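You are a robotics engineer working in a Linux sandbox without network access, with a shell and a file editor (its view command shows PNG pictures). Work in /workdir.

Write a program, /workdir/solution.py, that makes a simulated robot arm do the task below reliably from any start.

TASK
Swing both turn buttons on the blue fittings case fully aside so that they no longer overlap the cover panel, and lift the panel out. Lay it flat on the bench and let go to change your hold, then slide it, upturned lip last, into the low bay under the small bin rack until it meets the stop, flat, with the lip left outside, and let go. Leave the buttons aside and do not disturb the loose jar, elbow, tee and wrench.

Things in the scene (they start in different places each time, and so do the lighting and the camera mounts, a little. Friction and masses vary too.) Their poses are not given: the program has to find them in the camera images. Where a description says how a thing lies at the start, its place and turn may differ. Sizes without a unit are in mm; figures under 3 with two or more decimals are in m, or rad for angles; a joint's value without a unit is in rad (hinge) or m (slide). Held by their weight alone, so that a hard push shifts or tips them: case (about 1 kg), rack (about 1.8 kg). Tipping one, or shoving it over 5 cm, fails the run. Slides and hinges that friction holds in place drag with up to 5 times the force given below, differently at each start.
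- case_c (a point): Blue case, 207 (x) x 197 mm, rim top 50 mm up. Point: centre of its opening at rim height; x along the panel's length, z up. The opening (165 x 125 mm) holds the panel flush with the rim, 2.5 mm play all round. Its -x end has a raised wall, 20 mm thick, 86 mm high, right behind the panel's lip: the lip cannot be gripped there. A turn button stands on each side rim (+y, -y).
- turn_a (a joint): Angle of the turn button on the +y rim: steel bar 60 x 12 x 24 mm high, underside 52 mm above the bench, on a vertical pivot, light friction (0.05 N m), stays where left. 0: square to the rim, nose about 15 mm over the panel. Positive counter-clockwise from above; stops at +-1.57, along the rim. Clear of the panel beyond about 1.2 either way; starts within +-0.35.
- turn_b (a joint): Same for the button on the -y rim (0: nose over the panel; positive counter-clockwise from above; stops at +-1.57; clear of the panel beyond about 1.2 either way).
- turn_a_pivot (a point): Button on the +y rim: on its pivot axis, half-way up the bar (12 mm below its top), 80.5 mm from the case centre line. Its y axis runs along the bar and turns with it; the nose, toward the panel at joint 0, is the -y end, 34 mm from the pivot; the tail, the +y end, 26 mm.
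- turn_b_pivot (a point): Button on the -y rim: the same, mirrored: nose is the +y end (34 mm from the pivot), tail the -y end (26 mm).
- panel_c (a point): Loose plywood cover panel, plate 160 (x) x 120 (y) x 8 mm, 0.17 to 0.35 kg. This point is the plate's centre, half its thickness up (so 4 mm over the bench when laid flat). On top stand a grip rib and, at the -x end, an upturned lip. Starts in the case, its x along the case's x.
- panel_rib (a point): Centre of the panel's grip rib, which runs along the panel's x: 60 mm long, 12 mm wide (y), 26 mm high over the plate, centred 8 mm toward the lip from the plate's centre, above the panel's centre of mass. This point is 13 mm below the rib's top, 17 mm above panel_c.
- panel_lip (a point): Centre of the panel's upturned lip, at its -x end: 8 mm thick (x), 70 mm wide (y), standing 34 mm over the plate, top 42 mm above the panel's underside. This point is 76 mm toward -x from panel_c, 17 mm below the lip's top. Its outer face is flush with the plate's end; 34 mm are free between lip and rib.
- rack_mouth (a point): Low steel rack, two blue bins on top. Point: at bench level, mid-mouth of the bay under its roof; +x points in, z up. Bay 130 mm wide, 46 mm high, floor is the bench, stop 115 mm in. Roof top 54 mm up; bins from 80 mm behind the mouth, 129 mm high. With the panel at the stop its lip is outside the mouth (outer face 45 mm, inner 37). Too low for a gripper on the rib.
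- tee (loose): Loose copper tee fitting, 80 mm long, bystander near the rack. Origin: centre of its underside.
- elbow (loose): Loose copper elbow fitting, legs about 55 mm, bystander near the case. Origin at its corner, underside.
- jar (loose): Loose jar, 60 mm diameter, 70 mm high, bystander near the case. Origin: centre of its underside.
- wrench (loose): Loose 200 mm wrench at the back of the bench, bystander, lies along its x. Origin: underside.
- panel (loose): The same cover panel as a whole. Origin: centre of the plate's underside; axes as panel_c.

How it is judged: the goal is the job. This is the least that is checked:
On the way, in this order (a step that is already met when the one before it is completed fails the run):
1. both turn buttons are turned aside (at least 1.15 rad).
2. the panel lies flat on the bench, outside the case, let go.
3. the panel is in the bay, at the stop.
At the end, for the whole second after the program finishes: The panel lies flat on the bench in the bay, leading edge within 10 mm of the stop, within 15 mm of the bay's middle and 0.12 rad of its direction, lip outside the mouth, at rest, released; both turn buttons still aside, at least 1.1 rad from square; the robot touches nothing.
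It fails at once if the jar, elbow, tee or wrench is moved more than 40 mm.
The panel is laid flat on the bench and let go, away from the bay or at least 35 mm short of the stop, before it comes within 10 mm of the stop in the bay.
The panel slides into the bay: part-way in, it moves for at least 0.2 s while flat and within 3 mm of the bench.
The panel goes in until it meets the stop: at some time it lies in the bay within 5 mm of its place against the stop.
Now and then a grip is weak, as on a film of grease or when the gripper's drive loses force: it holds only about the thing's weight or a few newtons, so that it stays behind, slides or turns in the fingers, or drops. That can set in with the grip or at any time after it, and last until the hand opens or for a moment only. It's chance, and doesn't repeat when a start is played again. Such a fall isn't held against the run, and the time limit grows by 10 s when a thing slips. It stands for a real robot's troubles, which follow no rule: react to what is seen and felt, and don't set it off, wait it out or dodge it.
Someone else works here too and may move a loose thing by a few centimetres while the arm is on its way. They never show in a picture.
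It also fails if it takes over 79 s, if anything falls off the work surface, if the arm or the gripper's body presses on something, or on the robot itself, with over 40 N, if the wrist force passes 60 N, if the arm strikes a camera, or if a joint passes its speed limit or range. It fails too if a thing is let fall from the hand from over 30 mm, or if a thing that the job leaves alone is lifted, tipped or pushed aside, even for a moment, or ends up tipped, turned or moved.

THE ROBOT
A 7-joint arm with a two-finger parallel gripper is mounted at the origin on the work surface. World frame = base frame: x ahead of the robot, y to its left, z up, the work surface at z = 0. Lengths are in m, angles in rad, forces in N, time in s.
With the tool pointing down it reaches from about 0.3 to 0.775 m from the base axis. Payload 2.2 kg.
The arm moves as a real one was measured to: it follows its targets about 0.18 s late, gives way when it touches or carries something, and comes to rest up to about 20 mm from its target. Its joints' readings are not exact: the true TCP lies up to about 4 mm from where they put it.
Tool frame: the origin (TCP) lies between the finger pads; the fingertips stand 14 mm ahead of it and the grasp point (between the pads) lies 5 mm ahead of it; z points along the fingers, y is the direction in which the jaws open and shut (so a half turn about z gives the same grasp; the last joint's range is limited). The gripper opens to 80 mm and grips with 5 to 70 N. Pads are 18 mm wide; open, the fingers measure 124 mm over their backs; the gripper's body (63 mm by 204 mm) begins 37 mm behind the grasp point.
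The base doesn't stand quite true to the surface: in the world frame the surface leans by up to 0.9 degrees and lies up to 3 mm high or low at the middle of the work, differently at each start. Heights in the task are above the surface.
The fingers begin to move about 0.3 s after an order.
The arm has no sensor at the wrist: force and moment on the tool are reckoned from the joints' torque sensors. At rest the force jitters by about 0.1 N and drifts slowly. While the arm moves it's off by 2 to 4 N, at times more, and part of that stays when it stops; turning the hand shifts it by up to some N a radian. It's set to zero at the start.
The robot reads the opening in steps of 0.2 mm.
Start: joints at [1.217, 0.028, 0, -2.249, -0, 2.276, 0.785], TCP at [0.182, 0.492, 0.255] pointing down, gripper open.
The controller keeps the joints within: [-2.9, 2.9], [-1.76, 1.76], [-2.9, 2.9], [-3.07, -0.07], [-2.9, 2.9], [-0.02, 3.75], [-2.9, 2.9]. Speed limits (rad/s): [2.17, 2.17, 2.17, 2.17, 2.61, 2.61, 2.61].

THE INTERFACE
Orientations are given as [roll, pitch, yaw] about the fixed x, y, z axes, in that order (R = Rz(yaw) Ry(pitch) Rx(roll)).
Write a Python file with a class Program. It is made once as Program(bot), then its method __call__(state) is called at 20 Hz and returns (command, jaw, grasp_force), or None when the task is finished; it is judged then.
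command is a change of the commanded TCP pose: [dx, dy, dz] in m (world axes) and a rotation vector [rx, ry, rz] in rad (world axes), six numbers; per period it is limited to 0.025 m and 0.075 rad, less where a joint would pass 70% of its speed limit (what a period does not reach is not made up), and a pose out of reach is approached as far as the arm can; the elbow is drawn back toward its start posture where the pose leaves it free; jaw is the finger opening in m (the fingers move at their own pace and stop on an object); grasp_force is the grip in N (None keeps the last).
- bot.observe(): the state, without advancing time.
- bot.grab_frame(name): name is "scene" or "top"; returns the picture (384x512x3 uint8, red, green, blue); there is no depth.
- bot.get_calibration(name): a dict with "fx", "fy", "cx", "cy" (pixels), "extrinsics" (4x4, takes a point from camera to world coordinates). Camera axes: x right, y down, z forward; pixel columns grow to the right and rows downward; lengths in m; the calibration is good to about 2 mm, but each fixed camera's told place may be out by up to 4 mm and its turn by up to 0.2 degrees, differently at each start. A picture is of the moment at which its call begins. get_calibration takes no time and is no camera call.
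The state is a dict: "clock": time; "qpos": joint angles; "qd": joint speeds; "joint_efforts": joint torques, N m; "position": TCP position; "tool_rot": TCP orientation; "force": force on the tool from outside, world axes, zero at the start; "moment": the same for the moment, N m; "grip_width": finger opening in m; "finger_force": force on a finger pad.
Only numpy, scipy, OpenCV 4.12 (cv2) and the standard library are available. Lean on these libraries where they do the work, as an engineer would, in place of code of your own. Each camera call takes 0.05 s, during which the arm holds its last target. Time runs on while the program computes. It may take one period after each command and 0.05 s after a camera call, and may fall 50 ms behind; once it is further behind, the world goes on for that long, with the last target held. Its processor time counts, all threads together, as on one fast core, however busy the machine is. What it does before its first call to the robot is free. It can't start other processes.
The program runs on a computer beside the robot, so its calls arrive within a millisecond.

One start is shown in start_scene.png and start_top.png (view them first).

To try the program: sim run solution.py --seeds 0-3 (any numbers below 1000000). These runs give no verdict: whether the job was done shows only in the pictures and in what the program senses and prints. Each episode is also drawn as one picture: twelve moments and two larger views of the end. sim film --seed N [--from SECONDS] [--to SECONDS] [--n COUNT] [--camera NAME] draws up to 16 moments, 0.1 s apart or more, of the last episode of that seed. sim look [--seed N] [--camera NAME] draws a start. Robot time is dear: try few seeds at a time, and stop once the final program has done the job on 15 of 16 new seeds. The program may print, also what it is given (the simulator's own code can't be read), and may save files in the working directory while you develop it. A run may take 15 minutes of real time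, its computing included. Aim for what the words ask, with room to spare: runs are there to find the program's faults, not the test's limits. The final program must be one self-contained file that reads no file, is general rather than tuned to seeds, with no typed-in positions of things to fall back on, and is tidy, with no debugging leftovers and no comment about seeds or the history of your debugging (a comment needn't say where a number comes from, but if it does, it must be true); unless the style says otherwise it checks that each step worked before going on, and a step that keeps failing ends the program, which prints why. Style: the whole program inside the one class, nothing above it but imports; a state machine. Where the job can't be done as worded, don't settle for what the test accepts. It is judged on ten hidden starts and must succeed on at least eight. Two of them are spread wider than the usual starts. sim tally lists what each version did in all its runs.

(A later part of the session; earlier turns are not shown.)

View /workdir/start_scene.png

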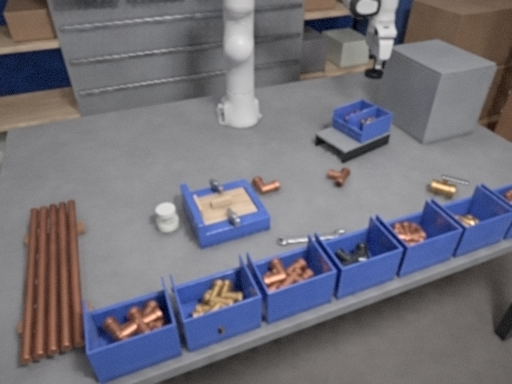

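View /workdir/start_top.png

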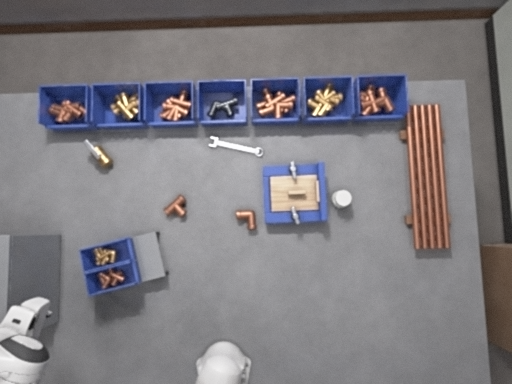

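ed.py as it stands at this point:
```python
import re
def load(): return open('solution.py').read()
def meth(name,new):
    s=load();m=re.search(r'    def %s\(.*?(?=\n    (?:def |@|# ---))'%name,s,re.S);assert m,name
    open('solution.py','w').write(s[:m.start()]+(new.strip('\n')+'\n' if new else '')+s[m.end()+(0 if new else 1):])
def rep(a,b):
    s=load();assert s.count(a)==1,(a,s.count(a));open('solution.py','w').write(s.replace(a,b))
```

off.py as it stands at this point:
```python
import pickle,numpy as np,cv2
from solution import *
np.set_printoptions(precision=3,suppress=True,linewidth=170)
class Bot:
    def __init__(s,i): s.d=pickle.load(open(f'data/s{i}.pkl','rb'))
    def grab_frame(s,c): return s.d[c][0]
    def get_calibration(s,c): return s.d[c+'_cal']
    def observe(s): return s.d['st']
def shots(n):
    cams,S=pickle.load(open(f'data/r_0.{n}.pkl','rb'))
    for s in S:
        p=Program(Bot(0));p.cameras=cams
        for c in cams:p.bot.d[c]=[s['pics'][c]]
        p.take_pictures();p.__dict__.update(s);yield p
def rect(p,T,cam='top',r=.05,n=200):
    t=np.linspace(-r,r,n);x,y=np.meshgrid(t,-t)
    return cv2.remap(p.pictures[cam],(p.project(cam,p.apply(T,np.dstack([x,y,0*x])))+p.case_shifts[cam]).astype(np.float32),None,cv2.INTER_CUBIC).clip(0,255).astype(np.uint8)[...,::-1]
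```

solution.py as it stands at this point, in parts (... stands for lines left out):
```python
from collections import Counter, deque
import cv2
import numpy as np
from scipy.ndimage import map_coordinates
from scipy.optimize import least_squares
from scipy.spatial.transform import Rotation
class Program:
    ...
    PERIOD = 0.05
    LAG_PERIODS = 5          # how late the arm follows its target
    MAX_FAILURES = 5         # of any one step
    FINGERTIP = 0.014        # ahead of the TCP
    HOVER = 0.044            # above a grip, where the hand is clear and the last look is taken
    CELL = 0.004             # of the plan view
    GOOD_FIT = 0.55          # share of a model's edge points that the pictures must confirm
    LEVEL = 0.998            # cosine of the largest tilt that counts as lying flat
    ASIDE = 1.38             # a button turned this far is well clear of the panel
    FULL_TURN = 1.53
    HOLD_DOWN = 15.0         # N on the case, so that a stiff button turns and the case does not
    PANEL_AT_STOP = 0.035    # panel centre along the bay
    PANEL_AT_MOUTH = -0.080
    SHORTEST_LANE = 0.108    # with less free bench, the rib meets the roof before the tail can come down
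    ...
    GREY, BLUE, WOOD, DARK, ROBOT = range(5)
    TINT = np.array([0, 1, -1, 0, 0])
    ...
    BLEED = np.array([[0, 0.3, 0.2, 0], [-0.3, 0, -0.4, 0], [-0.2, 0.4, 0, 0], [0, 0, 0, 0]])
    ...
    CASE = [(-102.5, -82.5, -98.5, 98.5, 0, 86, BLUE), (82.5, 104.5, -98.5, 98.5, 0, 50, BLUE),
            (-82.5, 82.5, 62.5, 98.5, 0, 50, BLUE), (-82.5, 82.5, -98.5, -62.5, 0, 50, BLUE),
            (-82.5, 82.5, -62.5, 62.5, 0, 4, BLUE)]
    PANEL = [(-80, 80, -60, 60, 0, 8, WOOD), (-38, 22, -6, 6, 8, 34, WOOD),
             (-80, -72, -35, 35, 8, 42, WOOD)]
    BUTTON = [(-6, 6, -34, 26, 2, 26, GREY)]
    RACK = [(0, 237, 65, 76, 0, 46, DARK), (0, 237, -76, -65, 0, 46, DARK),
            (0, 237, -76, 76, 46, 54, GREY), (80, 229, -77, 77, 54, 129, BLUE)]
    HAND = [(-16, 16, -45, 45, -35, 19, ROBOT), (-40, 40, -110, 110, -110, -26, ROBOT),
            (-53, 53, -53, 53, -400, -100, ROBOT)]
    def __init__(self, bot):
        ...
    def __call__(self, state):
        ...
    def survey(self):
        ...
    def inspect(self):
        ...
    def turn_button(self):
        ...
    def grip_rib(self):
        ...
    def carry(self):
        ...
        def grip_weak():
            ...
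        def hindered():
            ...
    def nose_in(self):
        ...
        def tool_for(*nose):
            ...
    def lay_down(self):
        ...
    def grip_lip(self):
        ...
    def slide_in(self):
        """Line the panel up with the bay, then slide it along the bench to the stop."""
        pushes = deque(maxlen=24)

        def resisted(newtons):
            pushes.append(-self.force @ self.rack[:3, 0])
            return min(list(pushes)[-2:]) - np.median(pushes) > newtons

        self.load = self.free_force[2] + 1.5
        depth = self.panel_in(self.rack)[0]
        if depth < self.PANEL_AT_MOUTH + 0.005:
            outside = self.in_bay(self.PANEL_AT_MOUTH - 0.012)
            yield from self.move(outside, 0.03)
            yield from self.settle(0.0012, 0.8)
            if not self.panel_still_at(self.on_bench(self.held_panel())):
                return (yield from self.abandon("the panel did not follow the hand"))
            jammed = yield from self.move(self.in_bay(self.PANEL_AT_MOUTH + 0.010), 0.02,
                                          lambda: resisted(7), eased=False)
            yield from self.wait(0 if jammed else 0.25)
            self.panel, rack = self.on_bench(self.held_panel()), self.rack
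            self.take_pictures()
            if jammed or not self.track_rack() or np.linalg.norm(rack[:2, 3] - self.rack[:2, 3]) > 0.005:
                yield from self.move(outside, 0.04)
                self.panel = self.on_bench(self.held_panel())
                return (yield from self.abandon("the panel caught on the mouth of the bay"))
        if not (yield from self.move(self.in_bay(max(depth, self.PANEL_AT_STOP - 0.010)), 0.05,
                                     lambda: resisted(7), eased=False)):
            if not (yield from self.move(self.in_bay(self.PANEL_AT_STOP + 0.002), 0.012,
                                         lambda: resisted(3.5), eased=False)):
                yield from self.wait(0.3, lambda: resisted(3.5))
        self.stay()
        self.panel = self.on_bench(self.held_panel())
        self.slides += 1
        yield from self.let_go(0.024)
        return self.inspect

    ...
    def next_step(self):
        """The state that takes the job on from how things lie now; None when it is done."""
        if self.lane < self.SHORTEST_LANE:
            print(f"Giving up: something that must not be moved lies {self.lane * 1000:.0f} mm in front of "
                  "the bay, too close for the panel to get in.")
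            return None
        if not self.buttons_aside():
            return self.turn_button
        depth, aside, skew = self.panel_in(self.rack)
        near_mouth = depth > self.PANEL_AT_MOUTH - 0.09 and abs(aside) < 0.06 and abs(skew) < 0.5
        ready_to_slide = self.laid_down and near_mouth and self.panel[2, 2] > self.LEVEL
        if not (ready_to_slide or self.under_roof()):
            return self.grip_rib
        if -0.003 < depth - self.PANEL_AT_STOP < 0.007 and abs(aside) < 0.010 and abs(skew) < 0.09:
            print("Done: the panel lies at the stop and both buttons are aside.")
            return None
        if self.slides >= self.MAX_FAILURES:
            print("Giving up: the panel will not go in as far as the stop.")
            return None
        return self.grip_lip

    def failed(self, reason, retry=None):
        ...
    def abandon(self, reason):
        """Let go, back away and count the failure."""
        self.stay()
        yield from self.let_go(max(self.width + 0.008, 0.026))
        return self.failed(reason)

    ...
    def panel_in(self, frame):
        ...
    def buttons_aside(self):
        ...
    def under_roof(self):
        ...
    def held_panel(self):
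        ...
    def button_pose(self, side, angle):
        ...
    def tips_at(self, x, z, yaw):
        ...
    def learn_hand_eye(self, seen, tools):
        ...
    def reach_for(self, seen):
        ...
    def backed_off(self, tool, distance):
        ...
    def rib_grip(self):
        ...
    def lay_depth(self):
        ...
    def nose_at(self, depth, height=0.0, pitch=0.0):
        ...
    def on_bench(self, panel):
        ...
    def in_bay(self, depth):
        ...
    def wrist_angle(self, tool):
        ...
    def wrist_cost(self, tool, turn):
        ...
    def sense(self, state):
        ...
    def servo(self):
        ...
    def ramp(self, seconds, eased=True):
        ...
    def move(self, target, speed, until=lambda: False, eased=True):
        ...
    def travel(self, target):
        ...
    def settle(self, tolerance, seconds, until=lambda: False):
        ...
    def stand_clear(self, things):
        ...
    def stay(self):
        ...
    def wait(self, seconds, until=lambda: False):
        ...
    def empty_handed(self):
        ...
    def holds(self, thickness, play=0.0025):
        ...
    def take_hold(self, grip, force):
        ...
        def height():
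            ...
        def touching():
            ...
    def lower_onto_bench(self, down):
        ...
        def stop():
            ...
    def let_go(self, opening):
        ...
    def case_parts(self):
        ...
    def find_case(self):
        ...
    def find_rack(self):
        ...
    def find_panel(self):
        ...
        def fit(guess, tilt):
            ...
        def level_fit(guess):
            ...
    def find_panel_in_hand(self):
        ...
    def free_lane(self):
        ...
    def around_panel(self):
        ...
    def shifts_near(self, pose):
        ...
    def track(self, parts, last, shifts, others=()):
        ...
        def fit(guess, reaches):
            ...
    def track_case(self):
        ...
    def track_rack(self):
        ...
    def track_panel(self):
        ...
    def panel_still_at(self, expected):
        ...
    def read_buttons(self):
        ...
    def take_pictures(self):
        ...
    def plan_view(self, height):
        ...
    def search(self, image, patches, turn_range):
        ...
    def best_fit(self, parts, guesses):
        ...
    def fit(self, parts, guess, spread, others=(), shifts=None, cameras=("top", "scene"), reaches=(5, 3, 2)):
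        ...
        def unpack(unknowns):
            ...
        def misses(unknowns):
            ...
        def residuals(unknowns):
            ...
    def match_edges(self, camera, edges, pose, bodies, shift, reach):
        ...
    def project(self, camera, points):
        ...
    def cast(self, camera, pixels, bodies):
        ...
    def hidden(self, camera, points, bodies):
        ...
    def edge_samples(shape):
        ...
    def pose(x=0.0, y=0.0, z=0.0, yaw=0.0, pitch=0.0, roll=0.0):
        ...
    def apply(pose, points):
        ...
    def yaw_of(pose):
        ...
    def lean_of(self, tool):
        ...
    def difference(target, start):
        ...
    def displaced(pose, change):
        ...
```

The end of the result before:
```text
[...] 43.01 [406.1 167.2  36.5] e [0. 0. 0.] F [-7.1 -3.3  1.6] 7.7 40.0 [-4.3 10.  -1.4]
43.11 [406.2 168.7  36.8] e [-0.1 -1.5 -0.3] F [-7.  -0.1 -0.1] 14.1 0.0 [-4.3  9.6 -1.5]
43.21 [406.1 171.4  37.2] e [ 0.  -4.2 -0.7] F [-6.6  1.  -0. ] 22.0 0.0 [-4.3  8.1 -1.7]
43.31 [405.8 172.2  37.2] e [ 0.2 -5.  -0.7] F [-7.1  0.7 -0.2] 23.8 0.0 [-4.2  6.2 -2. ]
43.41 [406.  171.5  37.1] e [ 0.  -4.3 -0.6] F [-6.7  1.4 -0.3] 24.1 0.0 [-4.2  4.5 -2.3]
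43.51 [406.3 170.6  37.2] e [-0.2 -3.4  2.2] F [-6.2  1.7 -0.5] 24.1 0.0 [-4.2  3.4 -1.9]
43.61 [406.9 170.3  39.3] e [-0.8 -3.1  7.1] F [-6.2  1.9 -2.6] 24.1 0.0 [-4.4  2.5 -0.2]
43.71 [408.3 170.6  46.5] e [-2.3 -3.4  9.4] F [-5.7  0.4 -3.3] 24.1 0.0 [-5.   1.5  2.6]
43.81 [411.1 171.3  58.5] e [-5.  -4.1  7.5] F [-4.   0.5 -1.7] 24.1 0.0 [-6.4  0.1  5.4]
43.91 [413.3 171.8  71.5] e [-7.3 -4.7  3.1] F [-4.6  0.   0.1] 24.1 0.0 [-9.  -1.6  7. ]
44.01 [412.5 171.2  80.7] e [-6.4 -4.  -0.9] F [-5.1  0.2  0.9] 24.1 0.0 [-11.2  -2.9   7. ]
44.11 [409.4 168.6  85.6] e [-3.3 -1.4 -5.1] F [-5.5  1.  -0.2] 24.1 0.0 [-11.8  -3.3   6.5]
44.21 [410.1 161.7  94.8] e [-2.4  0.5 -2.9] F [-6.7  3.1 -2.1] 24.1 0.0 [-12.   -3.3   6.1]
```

```bash
cd /workdir; cat > e8.py <<'E'
from ed import *
s=load();a=s.index('        if not (yield from self.move(self.in_bay(max(depth');b=s.index('        self.stay()\n        self.panel = self.on_bench')
s=s[:a]+'''        stopped = ((yield from self.move(self.in_bay(max(depth, self.PANEL_AT_STOP - 0.012)), 0.05,
                                         lambda: resisted(7), eased=False))
                   or (yield from self.move(self.in_bay(self.PANEL_AT_STOP + 0.003), 0.012,
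                                            stalled, eased=False)))
        yield from self.wait(0 if stopped else 0.3, stalled)
'''+s[b:]
open('solution.py','w').write(s)
rep('''        self.load = self.free_force[2] + 1.5
''','''        def stalled():
            behind = self.difference(self.past_goals[0], self.tool)[:3] @ self.rack[:3, 0]
            return resisted(1.8) and behind > 0.002

        self.load = self.free_force[2] + 1.5
''')
rep('-0.003 < depth','-0.0035 < depth')
E
python3 e8.py; awk 'length>112' solution.py; sim run solution.py --seeds 200-207 | grep -v drawn; sim tally | tail -2
```

```bash
cd /workdir; sed -n '10,22p;300,720p' solution.py
```

```text
seed 200: ran (45.0 s, 0.45 s of it while the program computed)
  peaks (forces smoothed over 0.04 s; joint_speed as a share of its limit): {'wrist_N': 16.38, 'joint_speed': 0.47}
  printed:
    Done: the panel lies at the stop and both buttons are aside.
seed 201: ran (46.34 s, 0.44 s of it while the program computed)
  peaks (forces smoothed over 0.04 s; joint_speed as a share of its limit): {'wrist_N': 17.03, 'joint_speed': 0.47}
  printed:
    Done: the panel lies at the stop and both buttons are aside.
seed 202: ran (44.85 s, 0.45 s of it while the program computed)
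  peaks (forces smoothed over 0.04 s; joint_speed as a share of its limit): {'wrist_N': 19.36, 'joint_speed': 0.47}
  printed:
    Done: the panel lies at the stop and both buttons are aside.
seed 203: ran (45.91 s, 0.46 s of it while the program computed)
  peaks (forces smoothed over 0.04 s; joint_speed as a share of its limit): {'wrist_N': 15.68, 'joint_speed': 0.5}
  printed:
    Done: the panel lies at the stop and both buttons are aside.
seed 204: ran (42.79 s, 0.39 s of it while the program computed)
  peaks (forces smoothed over 0.04 s; joint_speed as a share of its limit): {'wrist_N': 20.14, 'joint_speed': 0.5}
  printed:
    Done: the panel lies at the stop and both buttons are aside.
seed 205: ran (43.83 s, 0.42 s of it while the program computed)
  peaks (forces smoothed over 0.04 s; joint_speed as a share of its limit): {'wrist_N': 17.05, 'joint_speed': 0.43}
  printed:
    Done: the panel lies at the stop and both buttons are aside.
seed 206: ran (60.23 s, 0.43 s of it while the program computed)
  peaks (forces smoothed over 0.04 s; joint_speed as a share of its limit): {'wrist_N': 20.28, 'joint_speed': 0.52}
  printed:
    carry: the grip on the rib went weak; trying again.
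    carry: the grip on the rib went weak; trying again.
    Done: the panel lies at the stop and both buttons are aside.
seed 207: ran (52.07 s, 0.42 s of it while the program computed)
  peaks (forces smoothed over 0.04 s; joint_speed as a share of its limit): {'wrist_N': 16.01, 'joint_speed': 0.55}
  printed:
    carry: the grip on the rib went weak; trying again.
    Done: the panel lies at the stop and both buttons are aside.
8 run
version 10, dev.py: 4 runs, on seeds 0-1,4,105; peak wrist force 18 N, highest fall 0 mm, largest shift of a thing to be left alone 0 mm
version 11, solution.py as it stands: 8 runs, on seeds 200-207; peak wrist force 20 N, highest fall 0 mm, largest shift of a thing to be left alone 0 mm
```

```text
class Program:
    """Frees the cover panel of the fittings case and stows it in the bay under the bin rack.

    A state machine. Each state is a generator method that yields once per control period and
    returns the next state. When all goes well the order is

        survey, turn_button (twice), grip_rib, carry, lay_down, inspect, grip_lip, slide_in, inspect

    with nose_in before lay_down when something lies in front of the bay. A step that fails lets go
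    and falls back to inspect, which looks at how things lie and picks the step to go on with.
    Poses are 4x4 matrices; a thing's origin is on its underside.
    """

        return self.inspect

    # ------------------------------------------------------------- transitions

    def next_step(self):
        """The state that takes the job on from how things lie now; None when it is done."""
        if self.lane < self.SHORTEST_LANE:
            print(f"Giving up: something that must not be moved lies {self.lane * 1000:.0f} mm in front of "
                  "the bay, too close for the panel to get in.")
            return None
        if not self.buttons_aside():
            return self.turn_button
        depth, aside, skew = self.panel_in(self.rack)
        near_mouth = depth > self.PANEL_AT_MOUTH - 0.09 and abs(aside) < 0.06 and abs(skew) < 0.5
        ready_to_slide = self.laid_down and near_mouth and self.panel[2, 2] > self.LEVEL
        if not (ready_to_slide or self.under_roof()):
            return self.grip_rib
        if -0.0035 < depth - self.PANEL_AT_STOP < 0.007 and abs(aside) < 0.010 and abs(skew) < 0.09:
            print("Done: the panel lies at the stop and both buttons are aside.")
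            return None
        if self.slides >= self.MAX_FAILURES:
            print("Giving up: the panel will not go in as far as the stop.")
            return None
        return self.grip_lip

    def failed(self, reason, retry=None):
        """Count a failure of the current step: the state to retry from, or None after too many."""
        step = self.current.__name__
        self.failures[step] += 1
        if self.failures[step] >= self.MAX_FAILURES:
            print(f"Giving up: {step} keeps failing, {reason}.")
            return None
        print(f"{step}: {reason}; trying again.")
        return retry or self.inspect

    def abandon(self, reason):
        """Let go, back away and count the failure."""
        self.stay()
        yield from self.let_go(max(self.width + 0.008, 0.026))
        return self.failed(reason)

    # ---------------------------------------------------------------- planning

    def panel_in(self, frame):
        """The panel's x, y and yaw in another thing's frame."""
        relative = np.linalg.inv(frame) @ self.panel
        return relative[0, 3], relative[1, 3], self.yaw_of(relative)

    def buttons_aside(self):
        return min(map(abs, self.buttons.values())) >= self.ASIDE

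    def under_roof(self):
        """Whether the panel reaches into the bay, so that it cannot be lifted."""
        depth, aside, _ = self.panel_in(self.rack)
        height = self.panel[2, 3] - self.rack[2, 3]
        return depth > self.PANEL_AT_MOUTH + 0.005 and abs(aside) < 0.03 and height < 0.02

    def held_panel(self):
        return self.tool @ np.linalg.inv(self.hold)

    def button_pose(self, side, angle):
        """A button in the case's frame, origin at rim height."""
        return self.pose(0, side * 0.0805, 0.050, angle + (np.pi if side < 0 else 0))

    def tips_at(self, x, z, yaw):
        """Pose of the downward tool in a thing's frame, given by where its fingertips are."""
        return self.pose(x, 0, z + self.FINGERTIP, yaw, roll=np.pi)

    def learn_hand_eye(self, seen, tools):
        """Refine the hand-eye offset from grips on a seen point; each fixes it along its jaws only."""
        jaws = np.array([tool[:2, 1] for tool in tools])
        misses = np.array([(tool[:2, 3] - seen - self.hand_eye[:2]) @ tool[:2, 1] for tool in tools])
        self.hand_eye[:2] += np.linalg.solve(jaws.T @ jaws + 0.5 * np.eye(2), jaws.T @ misses)

    def reach_for(self, seen):
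        return self.pose(*self.hand_eye) @ seen

    def backed_off(self, tool, distance):
        return tool @ self.pose(z=-distance)

    def rib_grip(self):
        """Tool pose on the rib. The wide hand does not roll with a tilted panel; the pads right it."""
        roll = np.arctan2(self.panel[2, 1], self.panel[2, 2])
        return self.reach_for(self.panel @ self.pose(z=0.026, roll=-roll) @ self.pose(z=-0.026) @ self.hold)

    def lay_depth(self):
        """Where along the bay to lay the panel's leading edge: outside, unless the lane is too short."""
        if self.lane > 0.195:
            return max(0.183 - self.lane, -0.020)
        return np.interp(self.lane, [0.110, 0.125, 0.150, 0.175], [0.056, 0.050, 0.045, 0.020])

    def nose_at(self, depth, height=0.0, pitch=0.0):
        """Panel pose on the bay's centre line, given by its leading edge; pitch raises the lip end."""
        return self.rack @ self.pose(depth, 0, height, pitch=pitch) @ self.pose(self.PANEL_AT_MOUTH)

    def on_bench(self, panel):
        """This panel pose made level, at the height at which the panel was seen to lie."""
        return self.pose(*panel[:2, 3], self.panel[2, 3], self.yaw_of(panel))

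    def in_bay(self, depth):
        """Tool pose that puts the held panel on the bay's centre line."""
        return self.on_bench(self.rack @ self.pose(depth)) @ self.hold

    def wrist_angle(self, tool):
        """About what the last joint reads with the tool pointing down in this pose."""
        angle = np.arctan2(tool[1, 3], tool[0, 3]) - self.yaw_of(tool) + np.pi / 4
        return (angle + np.pi) % (2 * np.pi) - np.pi

    def wrist_cost(self, tool, turn):
        """Cost of a turn that starts at this pose: getting there, and nearing the last joint's limit."""
        angle = self.wrist_angle(tool)
        extreme = max(abs(angle), abs(angle - turn))
        return abs(angle - self.wrist_angle(self.tool)) + abs(turn) + 0.7 * extreme + 20 * max(extreme - 2.3, 0)

    # ------------------------------------------------------------------ motion

    def sense(self, state):
        self.tool = self.pose(*state["position"], *state["tool_rot"][::-1])
        self.force = np.array(state["force"])
        self.width, self.pad_force = state["grip_width"], state["finger_force"]

    def servo(self):
        """The command that tracks the goal; a PID loop takes out the joints' stiction and sag."""
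        self.past_goals.append(self.goal)
        error = self.difference(self.past_goals[0], self.tool)
        pace = self.difference(self.goal, self.past_goals[0])
        error[:3] /= 1 + (np.linalg.norm(pace[:3]) / 0.04) ** 2
        error[3:] /= 1 + (np.linalg.norm(pace[3:]) / 0.15) ** 2
        if self.load is not None:
            error[2] = np.clip(0.0008 * (self.force[2] - self.load), -0.01, 0.01)
        if self.on_pivot:
            error[[0, 1, 3, 4]] = 0
        limit = np.repeat([0.042, 0.15], 3)
        self.trim = np.clip(self.trim + 4 * self.PERIOD * error, -limit, limit)
        correction = self.trim + 0.45 * error + 0.05 * (error - self.last_error) / self.PERIOD
        if self.load is not None:
            correction[2], error[2] = self.trim[2], 0
        self.last_error = error
        command = self.difference(self.displaced(self.goal, correction), self.commanded)
        command /= max(1, np.linalg.norm(command[:3]) / 0.024, np.linalg.norm(command[3:]) / 0.074)
        self.commanded = self.displaced(self.commanded, command)
        return command

    def ramp(self, seconds, eased=True):
        """Progress from 0 to 1, one value per period."""
        count = max(int(np.ceil(seconds / self.PERIOD)), 4)
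        share = np.arange(1, count + 1) / count
        return share * share * (3 - 2 * share) if eased else share

    def move(self, target, speed, until=lambda: False, eased=True):
        """Move in a straight line at this mean speed. Returns whether `until` cut it short."""
        start, way = self.goal, self.difference(target, self.goal)
        seconds = max(np.linalg.norm(way[:3]) / speed, np.linalg.norm(way[3:]) / min(8 * speed, 0.85))
        for share in self.ramp(seconds, eased):
            if until():
                return True
            self.goal = self.displaced(start, way * share)
            yield
        return False

    def travel(self, target):
        """Swing the empty hand about the base to a pose, high enough to pass over things."""
        start, end = (np.array([np.hypot(*p[:2, 3]), np.arctan2(p[1, 3], p[0, 3]), p[2, 3],
                                self.wrist_angle(p), *self.lean_of(p)]) for p in (self.goal, target))
        distance = np.linalg.norm(target[:3, 3] - self.goal[:3, 3])
        spin = max(abs(end[3] - start[3]), abs(end[1] - end[3] - start[1] + start[3]))
        top = max(start[2], end[2], 0.125 if distance > 0.1 else 0)
        for share in self.ramp(max(0.3 + distance / 0.32, spin / 0.9)):
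            radius, bearing, _, wrist, *lean = start + share * (end - start)
            z = top + (start[2] - top) * (1 - share) ** 6 + (end[2] - top) * share ** 6
            upright = self.pose(radius * np.cos(bearing), radius * np.sin(bearing), z,
                                bearing - wrist + np.pi / 4, roll=np.pi)
            self.goal = self.displaced(upright, np.array([0, 0, 0, *lean]))
            yield
        yield from self.settle(0.005, 0.6)
        # In free space the trim is all offset: book it, so that its limit bounds only the contact force.
        self.commanded, self.trim = self.displaced(self.commanded, -self.trim), np.zeros(6)

    def settle(self, tolerance, seconds, until=lambda: False):
        """Wait, no longer than given, for the tool to reach the goal."""
        weights = [1, 1, 0.5 * (self.load is None), 0.05, 0.05, 0.15]
        yield from self.wait(seconds, lambda: until() or np.linalg.norm(
            self.difference(self.goal, self.tool) * weights) < tolerance)

    def stand_clear(self, things):
        """Go to the nearest place on a ring about the base from which the hand hides nothing."""
        ring = [(0.12 * np.cos(a), 0.12 * np.sin(a), 0) for a in np.arange(0, 2 * np.pi, 0.4)]
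        points = np.vstack([thing[:3, 3] + np.array(ring + [(0, 0, 0)]) for thing in things])
        wrist = np.clip(self.wrist_angle(self.goal), 0.2, 1.2)
        bearings = [np.arctan2(thing[1, 3], thing[0, 3]) for thing in (self.case, self.rack)]
        places = [self.pose(yaw=bearing) @ self.pose(0.42, 0, 0.19, np.pi / 4 - wrist, roll=np.pi)
                  for bearing in np.linspace(min(*bearings, -0.7), max(*bearings, 0.6), 16)]
        yield from self.travel(min(places, key=lambda place: (
            sum(self.hidden(camera, points, [(self.HAND, place)]) for camera in self.cameras),
            np.linalg.norm(place[:3, 3] - self.tool[:3, 3]))))

    def stay(self):
        """Take the present position as the goal, so as not to fight what the hand is touching."""
        shift = self.tool[:3, 3] - self.goal[:3, 3]
        self.goal = self.pose(*shift) @ self.goal
        self.past_goals.extend([self.goal] * self.LAG_PERIODS)
        if self.load is not None:
            self.trim[2] -= shift[2]

    def wait(self, seconds, until=lambda: False):
        for _ in range(round(seconds / self.PERIOD)):
            if until():
                return
            yield

    def empty_handed(self):
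        return self.width < 0.005

    def holds(self, thickness, play=0.0025):
        return abs(self.width - thickness) < play

    def take_hold(self, grip, force):
        """Lower the open fingers round a bar and close them. False if something is in the way."""
        in_air = self.force[2]

        def height():
            return (grip[:3, 3] - self.tool[:3, 3]) @ grip[:3, 2]

        def touching():
            return self.pad_force > 0.5 or self.force[2] - in_air > 8

        above = self.backed_off(grip, self.HOVER)
        if np.linalg.norm(above[:2, 3] - self.tool[:2, 3]) > 0.006:
            yield from self.move(above, 0.08)
            yield from self.settle(0.004, 0.8)
        if not (yield from self.move(grip, 0.04, touching)):
            yield from self.wait(0.3, touching)
            yield from self.settle(0.002, 0.6, touching)
        if touching():
            if height() > 0.008:
                return False
            yield from self.move(self.backed_off(grip, max(height() + 0.003, 0)), 0.03)
            yield from self.settle(0.0015, 0.6)
        self.free_force = self.force
        self.jaw, self.grip_force = 0.0, force
        widths = deque(maxlen=3)
        for period in range(30):
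            yield
            widths.append(self.width)
            if period > 10 and np.ptp(widths) < 0.0003:
                break
        self.stay()
        return True

    def lower_onto_bench(self, down):
        """Lower the held panel toward this tool pose until it touches. Returns whether it did."""
        hanging = deque(maxlen=20)

        def stop():
            hanging.append(self.force[2])
            needed = 4.5 if self.tool[2, 3] - down[2, 3] < 0.008 else 10
            return self.empty_handed() or self.force[2] - np.median(hanging) > needed

        near = self.pose(z=min(self.goal[2, 3] - down[2, 3], 0.018)) @ down
        stopped = ((yield from self.move(near, 0.08, stop))
                   or (yield from self.move(self.pose(z=-0.020) @ down, 0.018, stop, eased=False)))
        if not stopped or self.empty_handed():
            return False
        self.stay()
        self.hand_eye[2] += np.clip(self.tool[2, 3] - down[2, 3], -0.004, 0.004)
        return True

    def let_go(self, opening):
        """Open the fingers, wait until they have, and draw the hand back."""
        if self.load is not None:
            self.load = self.free_force[2] - 2
            yield from self.wait(0.6, lambda: self.force[2] < self.free_force[2] + 3)
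        self.jaw = opening
        yield from self.wait(0.3)
        self.stay()
        self.load, self.on_pivot = None, False
        yield from self.wait(1.2, lambda: self.width > min(opening - 0.003, 0.026))
        yield from self.move(self.backed_off(self.goal, self.HOVER), 0.07)
        yield from self.wait(0.5, lambda: self.tool[2, 3] > self.goal[2, 3] - 0.012)

    # ------------------------------------------------------------ seeing things

    def case_parts(self):
        """The case with its buttons, and with the panel for as long as that lies in it."""
        parts = [(self.CASE, np.eye(4))]
        parts += [(self.BUTTON, self.button_pose(*button)) for button in self.buttons.items()]
        if self.panel is None or np.linalg.norm(self.panel_in(self.case)[:2]) < 0.02:
            parts.append((self.PANEL, self.pose(z=0.042)))
        return parts

    def find_case(self):
        """Search the bench for a blue frame round a plywood plate."""
        blue, wood, _ = self.plan_view(0.05)
        centre = self.search(blue - wood, [(115, 110, -0.5), (103, 98, 1), (81, 61, -1)], np.pi)
        case, shifts, quality = self.best_fit(
            self.case_parts(), [centre @ self.pose(yaw=yaw) for yaw in (0, np.pi)])
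        if quality > self.GOOD_FIT:
            self.case, self.case_shifts = case, shifts
        return quality > self.GOOD_FIT

    def find_rack(self):
        """Search the bench for the square of two filled bins, then for the way the bay faces."""
        blue, brass, copper = self.plan_view(0.115)
        away = np.linalg.norm(self.grid - self.case[:2, 3], axis=2) > 0.15
        bins = self.search((blue + 0.4 * (brass + copper)) * away, [(105, 105, -1), (80, 80, 1)], np.pi / 2)
        rack, shifts, quality = self.best_fit(
            [(self.RACK, np.eye(4))],
            [bins @ self.pose(yaw=quarter * np.pi / 2) @ self.pose(-0.148) for quarter in range(4)])
        if quality > self.GOOD_FIT:
            self.rack, self.rack_shifts = rack, shifts
        return quality > self.GOOD_FIT

    def find_panel(self):
        """Find the panel, flat or tilted: where it should be, or else anywhere on the bench."""
        def fit(guess, tilt):
            return self.fit([(self.PANEL, np.eye(4))], guess, [0.05, 0.05, 0.05, 0.5, tilt, tilt],
                            self.around_panel(), self.shifts_near(guess), reaches=(6, 4, 2))

        def level_fit(guess):
            return fit(self.pose(*guess[:3, 3], self.yaw_of(guess)), 0)

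        best = level_fit(self.panel)
        if best[2] < (self.GOOD_FIT if self.under_roof() else 0.82):
            fits = [best]
            for height in (0.0, 0.025, 0.05, 0.075):
                centre = self.search(self.plan_view(height + 0.008)[1], [(95, 75, -0.5), (80, 60, 1)], np.pi)
                reversed_ends = centre[:3, 0] @ self.panel[:3, 0] < 0
                fits.append(fit(centre @ self.pose(z=height, yaw=np.pi * reversed_ends), 0.5))
            rough = max(fits, key=lambda result: result[2])[0]
            level, tilted = level_fit(rough), fit(rough, 0.5)
            best = tilted if tilted[0][2, 2] < self.LEVEL and tilted[2] > level[2] + 0.05 else level
        if best[2] > self.GOOD_FIT:
            self.panel = best[0]
        return best[2] > self.GOOD_FIT

    def find_panel_in_hand(self):
        """See with both cameras where the held panel is, and correct the hand-eye offset by it."""
        felt = self.held_panel()
        self.panel = self.pose(*-self.hand_eye) @ felt
        seen, _, quality = self.fit([(self.PANEL, np.eye(4))], self.panel, [0.02, 0.02, 0.01, 0.02, 0, 0],
                                    self.around_panel(), self.rack_shifts)
        if quality < 0.8 * self.GOOD_FIT or self.empty_handed():
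            return False
        self.hand_eye = felt[:3, 3] - seen[:3, 3]
        self.hold = np.linalg.inv(self.reach_for(seen)) @ self.tool
        return True

    def free_lane(self):
        """Length of bench in front of the bay that is free of the case and the copper fittings."""
        blue, _, copper = self.plan_view(0.012)
        taken = self.grid[cv2.morphologyEx(blue + copper, cv2.MORPH_OPEN, np.ones((3, 3))) > 0]
        in_panel, in_rack = ((taken - thing[:2, 3]) @ thing[:2, :2] for thing in (self.panel, self.rack))
        in_lane = (in_rack[:, 0] < 0) & (abs(in_rack[:, 1]) < 0.075) & (abs(in_panel) > [0.09, 0.07]).any(1)
        return np.min(-in_rack[in_lane, 0], initial=np.inf) - self.CELL / 2

    def around_panel(self):
        buttons = [(self.BUTTON, self.case @ self.button_pose(*button)) for button in self.buttons.items()]
        return [(self.CASE, self.case), (self.RACK, self.rack)] + buttons

    def shifts_near(self, pose):
        to_case, to_rack = (np.linalg.norm(thing[:2, 3] - pose[:2, 3]) for thing in (self.case, self.rack))
        return self.case_shifts if to_case < to_rack else self.rack_shifts

    def track(self, parts, last, shifts, others=()):
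        """Follow a thing that may have slid a few centimetres. None if it is not there."""
        corners = self.apply(last, self.edge_samples(parts[0][0])[0][::10])
        under_hand = self.hidden("top", corners, [(self.HAND, self.tool)]) > 0.1
        cameras = ("scene",) if under_hand else ("top", "scene")

        def fit(guess, reaches):
            return self.fit(parts, guess, [0.05, 0.05, 0, 0.3, 0, 0], others, shifts, cameras, reaches)

        pose, _, quality = fit(last, (3, 2))
        if quality < 0.7:
            pose, _, quality = fit(last, (12, 8, 4, 2))
        return pose if quality > self.GOOD_FIT else None

    def track_case(self):
        parts = self.case_parts()
        case = self.track(parts, self.case, self.case_shifts)
        if case is not None:
            if parts[-1][0] is self.PANEL:
                self.panel = case @ np.linalg.inv(self.case) @ self.panel
            self.case = case
        return case is not None

    def track_rack(self):
        """Check the rack's place; the first, unhindered view of it stands unless it has moved."""
        rack = self.track([(self.RACK, np.eye(4))], self.rack, self.rack_shifts, [(self.PANEL, self.panel)])
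        if rack is not None and np.linalg.norm(rack[:2, 3] - self.rack[:2, 3]) > 0.002:
            self.rack = rack
        return rack is not None

    def track_panel(self):
        panel = self.track([(self.PANEL, np.eye(4))], self.panel, self.shifts_near(self.panel),
                           self.around_panel())
        if panel is not None:
            self.panel = panel
        return panel is not None

    def panel_still_at(self, expected):
        """Take a fresh look: whether the panel lies where it is expected."""
        self.panel = expected
        self.take_pictures()
        return self.track_panel() and np.all(np.abs(self.panel_in(expected)) < [0.010, 0.006, 0.08])

    def read_buttons(self):
        """Read the angle of each button in plain view: in red light it is a bright ridge on the rim."""
        angles = np.linspace(-1.57, 1.57, 79)
        strip = np.array([[(x, y, 0.025) for y in np.linspace(-0.032, 0.024, 29)] for x in (-0.010, 0, 0.010)])
        for side, believed in self.buttons.items():
            points = np.array([self.apply(self.case @ self.button_pose(side, a), strip) for a in angles])
            if self.hidden("top", points[:, 1, 8], [(self.HAND, self.tool), (self.PANEL, self.panel)]):
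                continue
            pixels = self.project("top", points) + self.case_shifts["top"]
            red = map_coordinates(self.pictures["top"][..., 0], [pixels[..., 1], pixels[..., 0]], order=1)
            ridge = np.maximum(red[:, 1] - np.maximum(red[:, 0], red[:, 2]), 0).mean(axis=1)
            angle = angles[ridge.argmax()]
            if abs(angle) > 1.3 and abs(believed) > 0.6:
                angle = np.copysign(angle, believed)    # along the rim, nose and tail look alike
            confirms_felt_angle = abs(believed) >= self.ASIDE and abs(angle - believed) < 0.2
```

```bash
cd /workdir; cat > t12.py <<'E'
from off import *
from collections import Counter
rng=np.random.default_rng(0);C=Counter()
def jig(p):
    a=rng.uniform(0,6.3);r=rng.uniform(.02,.045);return p.pose(r*np.cos(a),r*np.sin(a),0,rng.uniform(-.2,.2))
def res(ok,a,b):return 'lost' if not ok else 'ok' if np.linalg.norm(a[:3,3]-b[:3,3])<.005 and a[:3,0]@b[:3,0]>.998 else 'WRONG'
for n in (44017,42905,42539,43589,43232,47467,41075,43841):
  S=list(shots(n))
  for k in range(4):
    p=S[1];c,pa=p.case,p.panel;p.case=c@jig(p);p.panel=p.case@p.pose(z=.042);C['case hover',res(p.track_case(),p.case,c)]+=1;p.case,p.panel=c,pa
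    p=[q for q in S if q.state=='inspect' and q.laid_down][0];p.find_panel();pa=p.panel
    if not p.under_roof():
        p.panel=pa@jig(p);C['panel inspect',res(p.find_panel(),p.panel,pa)]+=1;p.panel=pa
    r=p.rack;p.rack=r@jig(p);C['rack inspect',res(p.track_rack() or p.find_rack(),p.rack,r)]+=1;p.rack=r
    p=[q for q in S if q.state=='grip_lip'][0];pa=p.panel;C['lip hover noticed',not p.panel_still_at(pa@jig(p))]+=1;p.panel=pa
    p=[q for q in S if q.state=='grip_rib'][0];r=p.rack;p.rack=r@jig(p);C['rack at rib',res(p.track_rack(),p.rack,r)]+=1;p.rack=r
for k in sorted(C,key=str):print(k,C[k])
E
OMP_NUM_THREADS=1 python3 t12.py
```

```text
('case hover', 'ok') 32
('lip hover noticed', True) 32
('panel inspect', 'WRONG') 1
('panel inspect', 'ok') 19
('rack at rib', 'lost') 1
('rack at rib', 'ok') 31
('rack inspect', 'ok') 32
```

```bash
cd /workdir; sim run solution.py --seeds 208-215 | grep -v drawn; sim tally | tail -5; python3 - <<'E'
import cv2,glob,numpy as np
T=[];S=[]
for s in range(200,216):
    im=cv2.imread(sorted(glob.glob(f'pics/film_*_{s}.png'))[-1])
    for o,c in((T,im[800:1060,30:480]),(S,im[760:1020,690:1140])):
        c=c.copy();cv2.putText(c,str(s),(5,250),0,.7,(0,255,255),2);o.append(c)
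for n,o in(('y',T),('z',S)):cv2.imwrite(n+'.png',cv2.resize(np.vstack([np.hstack(o[k:k+4]) for k in range(0,16,4)]),None,fx=1.1,fy=1.1,interpolation=cv2.INTER_CUBIC))
E
```

View /workdir/y.png

View /workdir/z.png

```text
seed 208: ran (44.17 s, 0.42 s of it while the program computed)
  peaks (forces smoothed over 0.04 s; joint_speed as a share of its limit): {'wrist_N': 16.95, 'joint_speed': 0.5}
  printed:
    Done: the panel lies at the stop and both buttons are aside.
seed 209: ran (44.73 s, 0.43 s of it while the program computed)
  peaks (forces smoothed over 0.04 s; joint_speed as a share of its limit): {'wrist_N': 19.43, 'joint_speed': 0.48}
  printed:
    Done: the panel lies at the stop and both buttons are aside.
seed 210: ran (45.75 s, 0.45 s of it while the program computed)
  peaks (forces smoothed over 0.04 s; joint_speed as a share of its limit): {'wrist_N': 16.64, 'joint_speed': 0.55}
  printed:
    Done: the panel lies at the stop and both buttons are aside.
seed 211: ran (44.15 s, 0.4 s of it while the program computed)
  peaks (forces smoothed over 0.04 s; joint_speed as a share of its limit): {'wrist_N': 21.46, 'joint_speed': 0.49}
  printed:
    Done: the panel lies at the stop and both buttons are aside.
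seed 212: ran (43.76 s, 0.41 s of it while the program computed)
  peaks (forces smoothed over 0.04 s; joint_speed as a share of its limit): {'wrist_N': 15.86, 'joint_speed': 0.45}
  printed:
    Done: the panel lies at the stop and both buttons are aside.
seed 213: ran (43.45 s, 0.4 s of it while the program computed)
  peaks (forces smoothed over 0.04 s; joint_speed as a share of its limit): {'wrist_N': 18.1, 'joint_speed': 0.49}
  printed:
    Done: the panel lies at the stop and both buttons are aside.
seed 214: ran (44.42 s, 0.42 s of it while the program computed)
  peaks (forces smoothed over 0.04 s; joint_speed as a share of its limit): {'wrist_N': 17.56, 'joint_speed': 0.45}
  printed:
    Done: the panel lies at the stop and both buttons are aside.
seed 215: ran (44.61 s, 0.41 s of it while the program computed)
  peaks (forces smoothed over 0.04 s; joint_speed as a share of its limit): {'wrist_N': 19.2, 'joint_speed': 0.49}
  printed:
    Done: the panel lies at the stop and both buttons are aside.
8 run
version 7, dev.py: 4 runs, on seeds 0,2,4,6; peak wrist force 20 N, highest fall 37 mm, largest shift of a thing to be left alone 0 mm
version 8, solution.py: 8 runs, on seeds 100-107; peak wrist force 20 N, highest fall 0 mm, largest shift of a thing to be left alone 3 mm
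version 9, dev.py: 2 runs, on seeds 103,105; peak wrist force 18 N, highest fall 13 mm, largest shift of a thing to be left alone 15 mm
version 10, dev.py: 4 runs, on seeds 0-1,4,105; peak wrist force 18 N, highest fall 0 mm, largest shift of a thing to be left alone 0 mm
version 11, solution.py as it stands: 16 runs, on seeds 200-215; peak wrist force 22 N, highest fall 0 mm, largest shift of a thing to be left alone 2 mm
```

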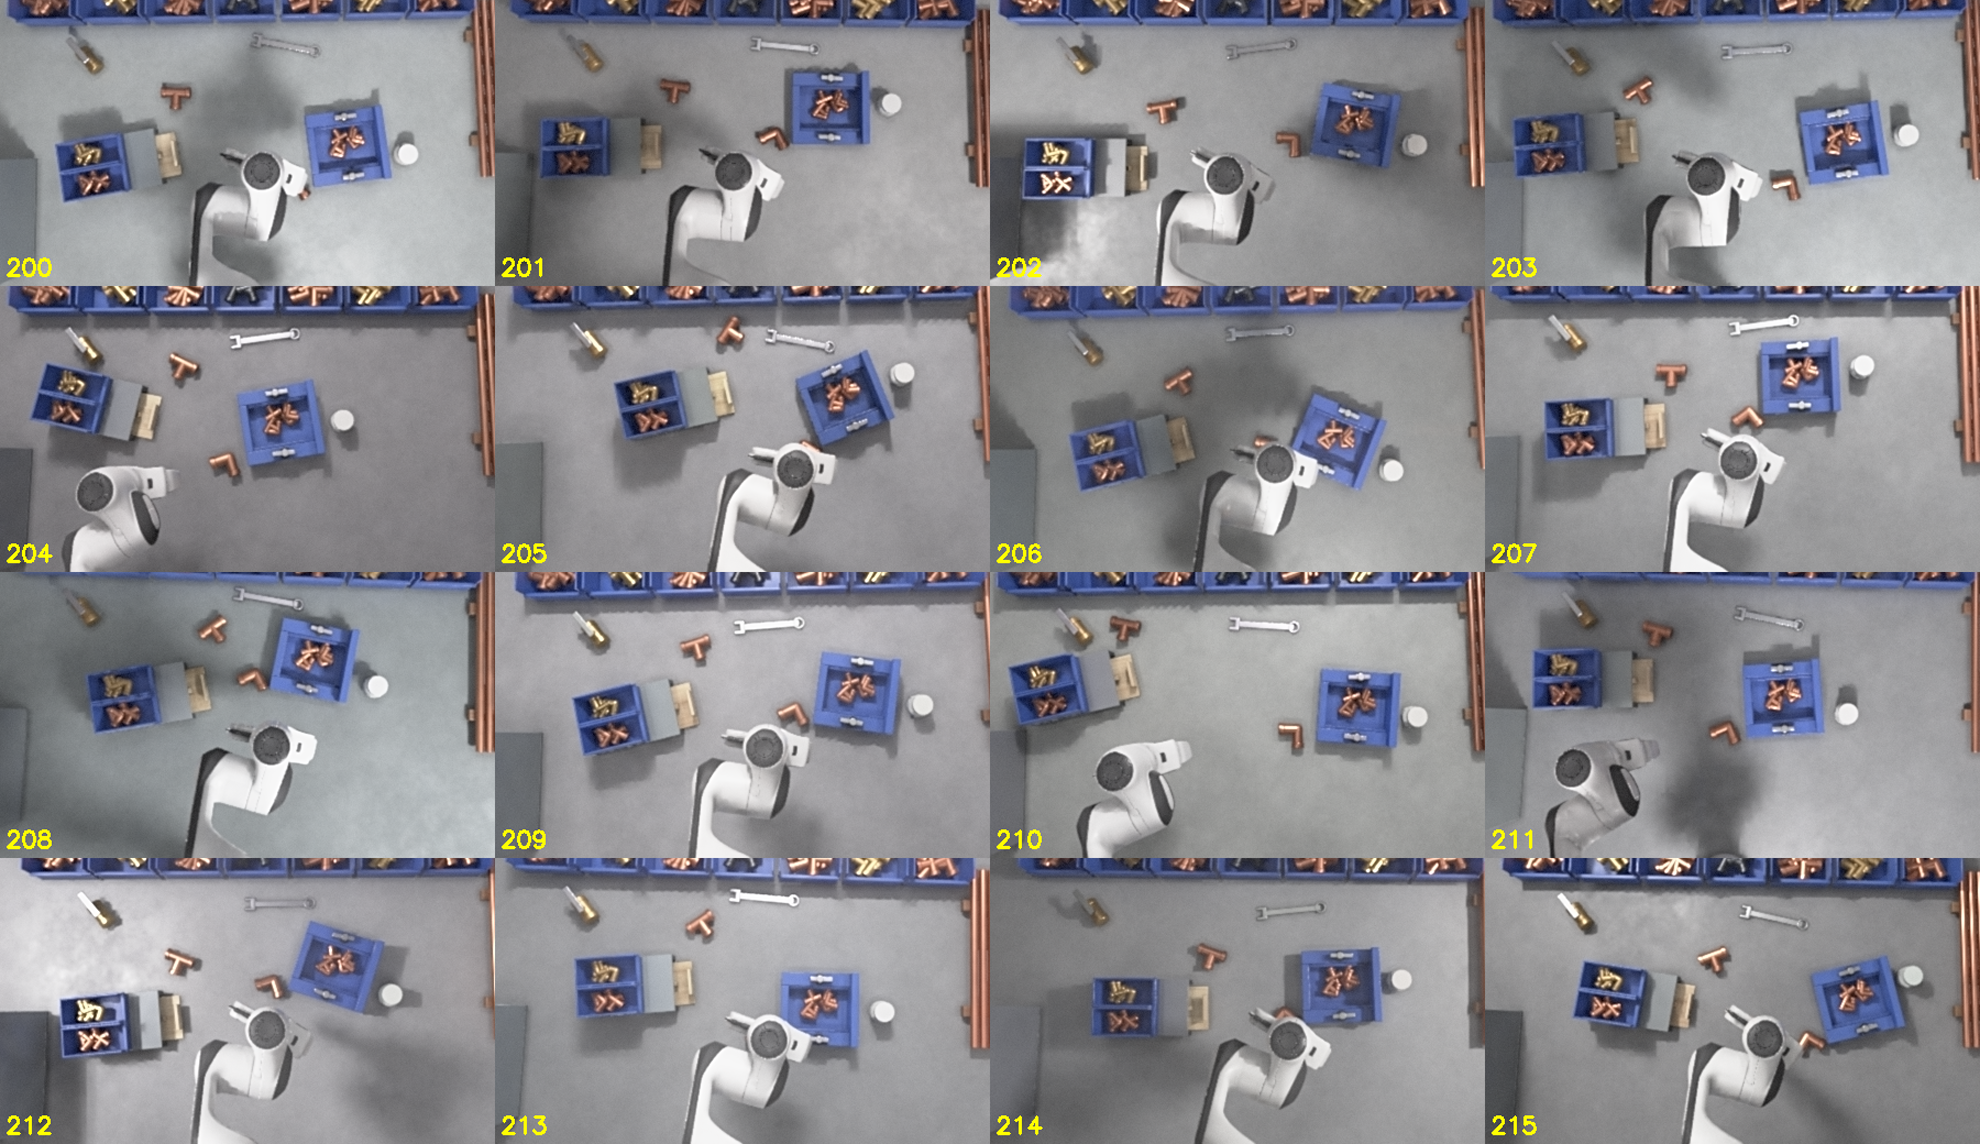

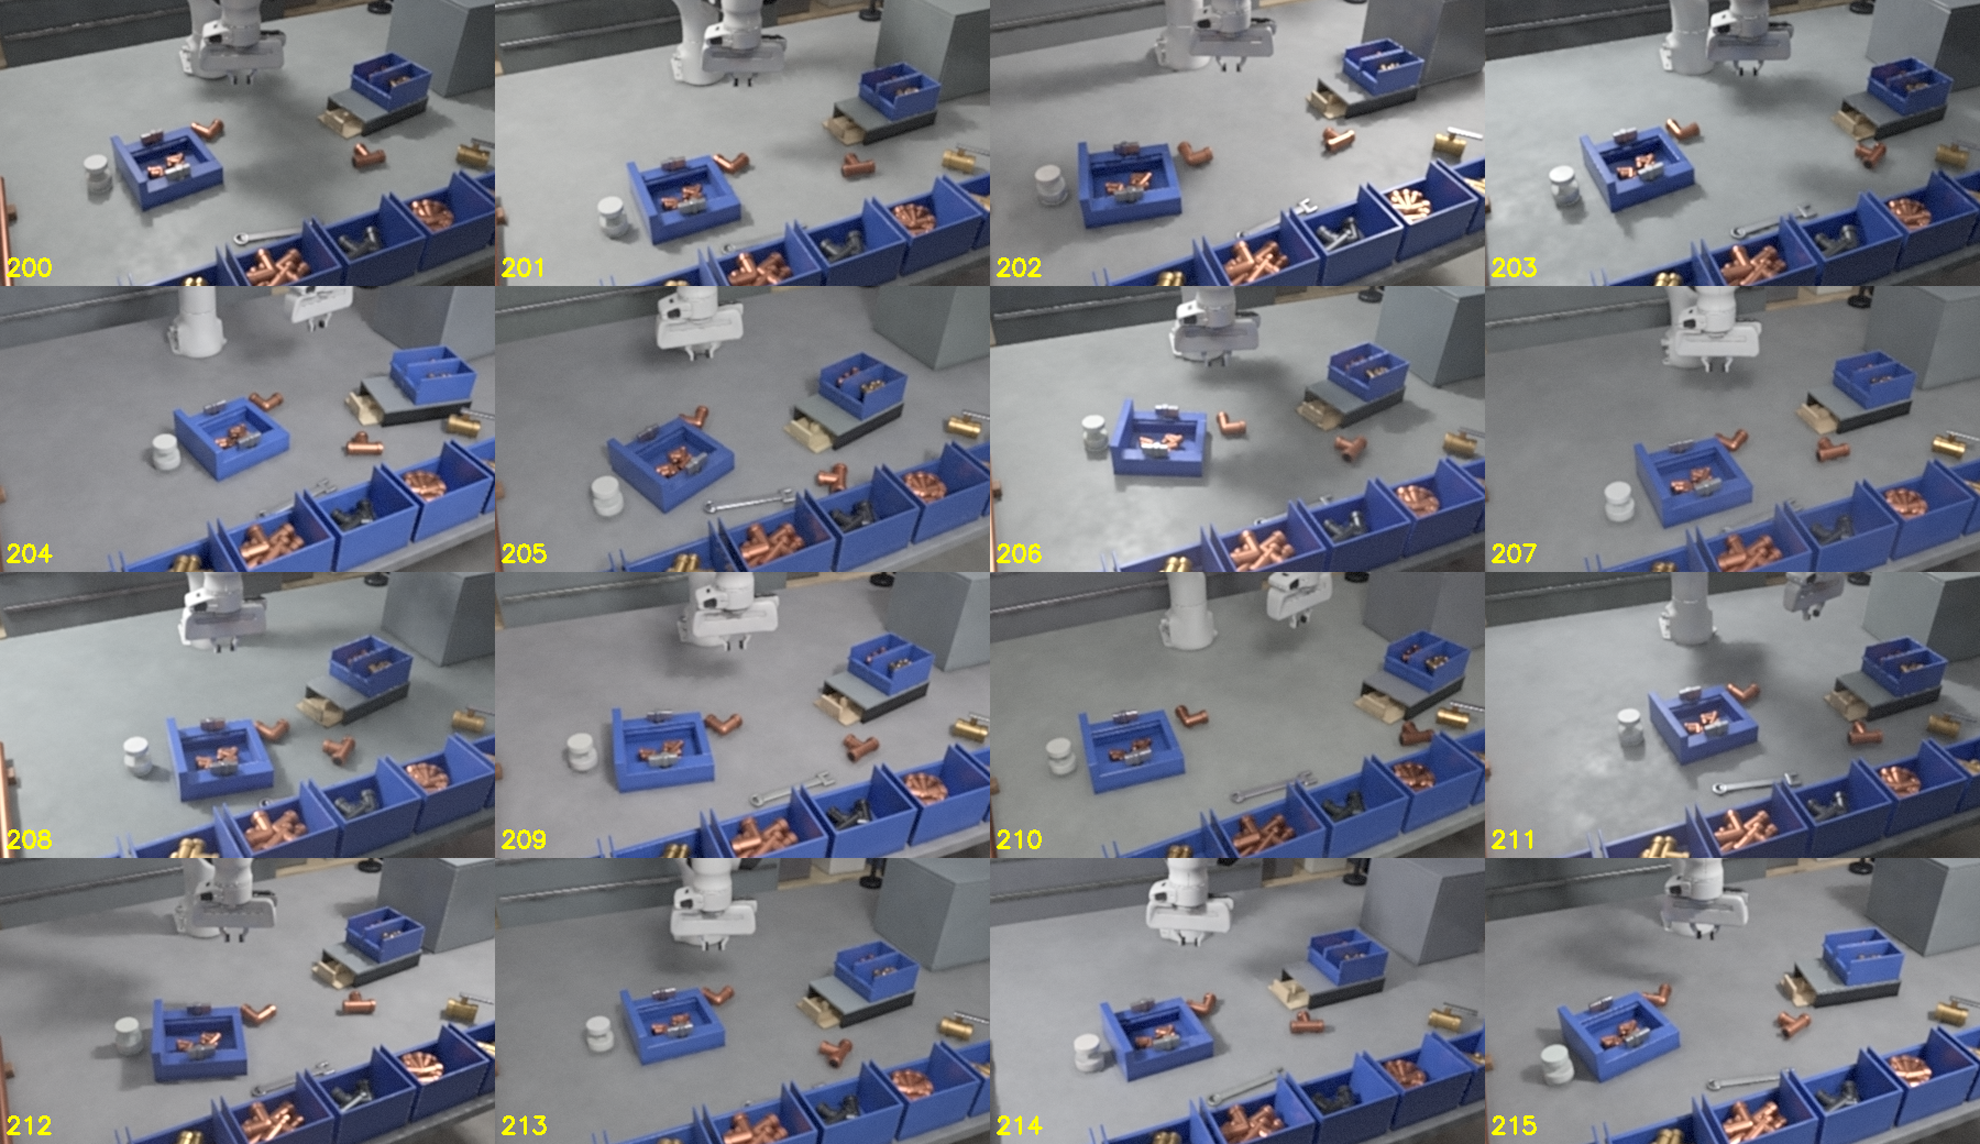

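```bash
cd /workdir; python3 -c "
import ast;print([type(n).__name__ for n in ast.parse(open('solution.py').read()).body])"; grep -niE 'seed|debug|dbg|open\(|pickle' solution.py; sim tally | tail -1
```

```text
['ImportFrom', 'Import', 'Import', 'ImportFrom', 'ImportFrom', 'ImportFrom', 'ClassDef']
version 11, solution.py as it stands: 16 runs, on seeds 200-215; peak wrist force 22 N, highest fall 0 mm, largest shift of a thing to be left alone 2 mm
```

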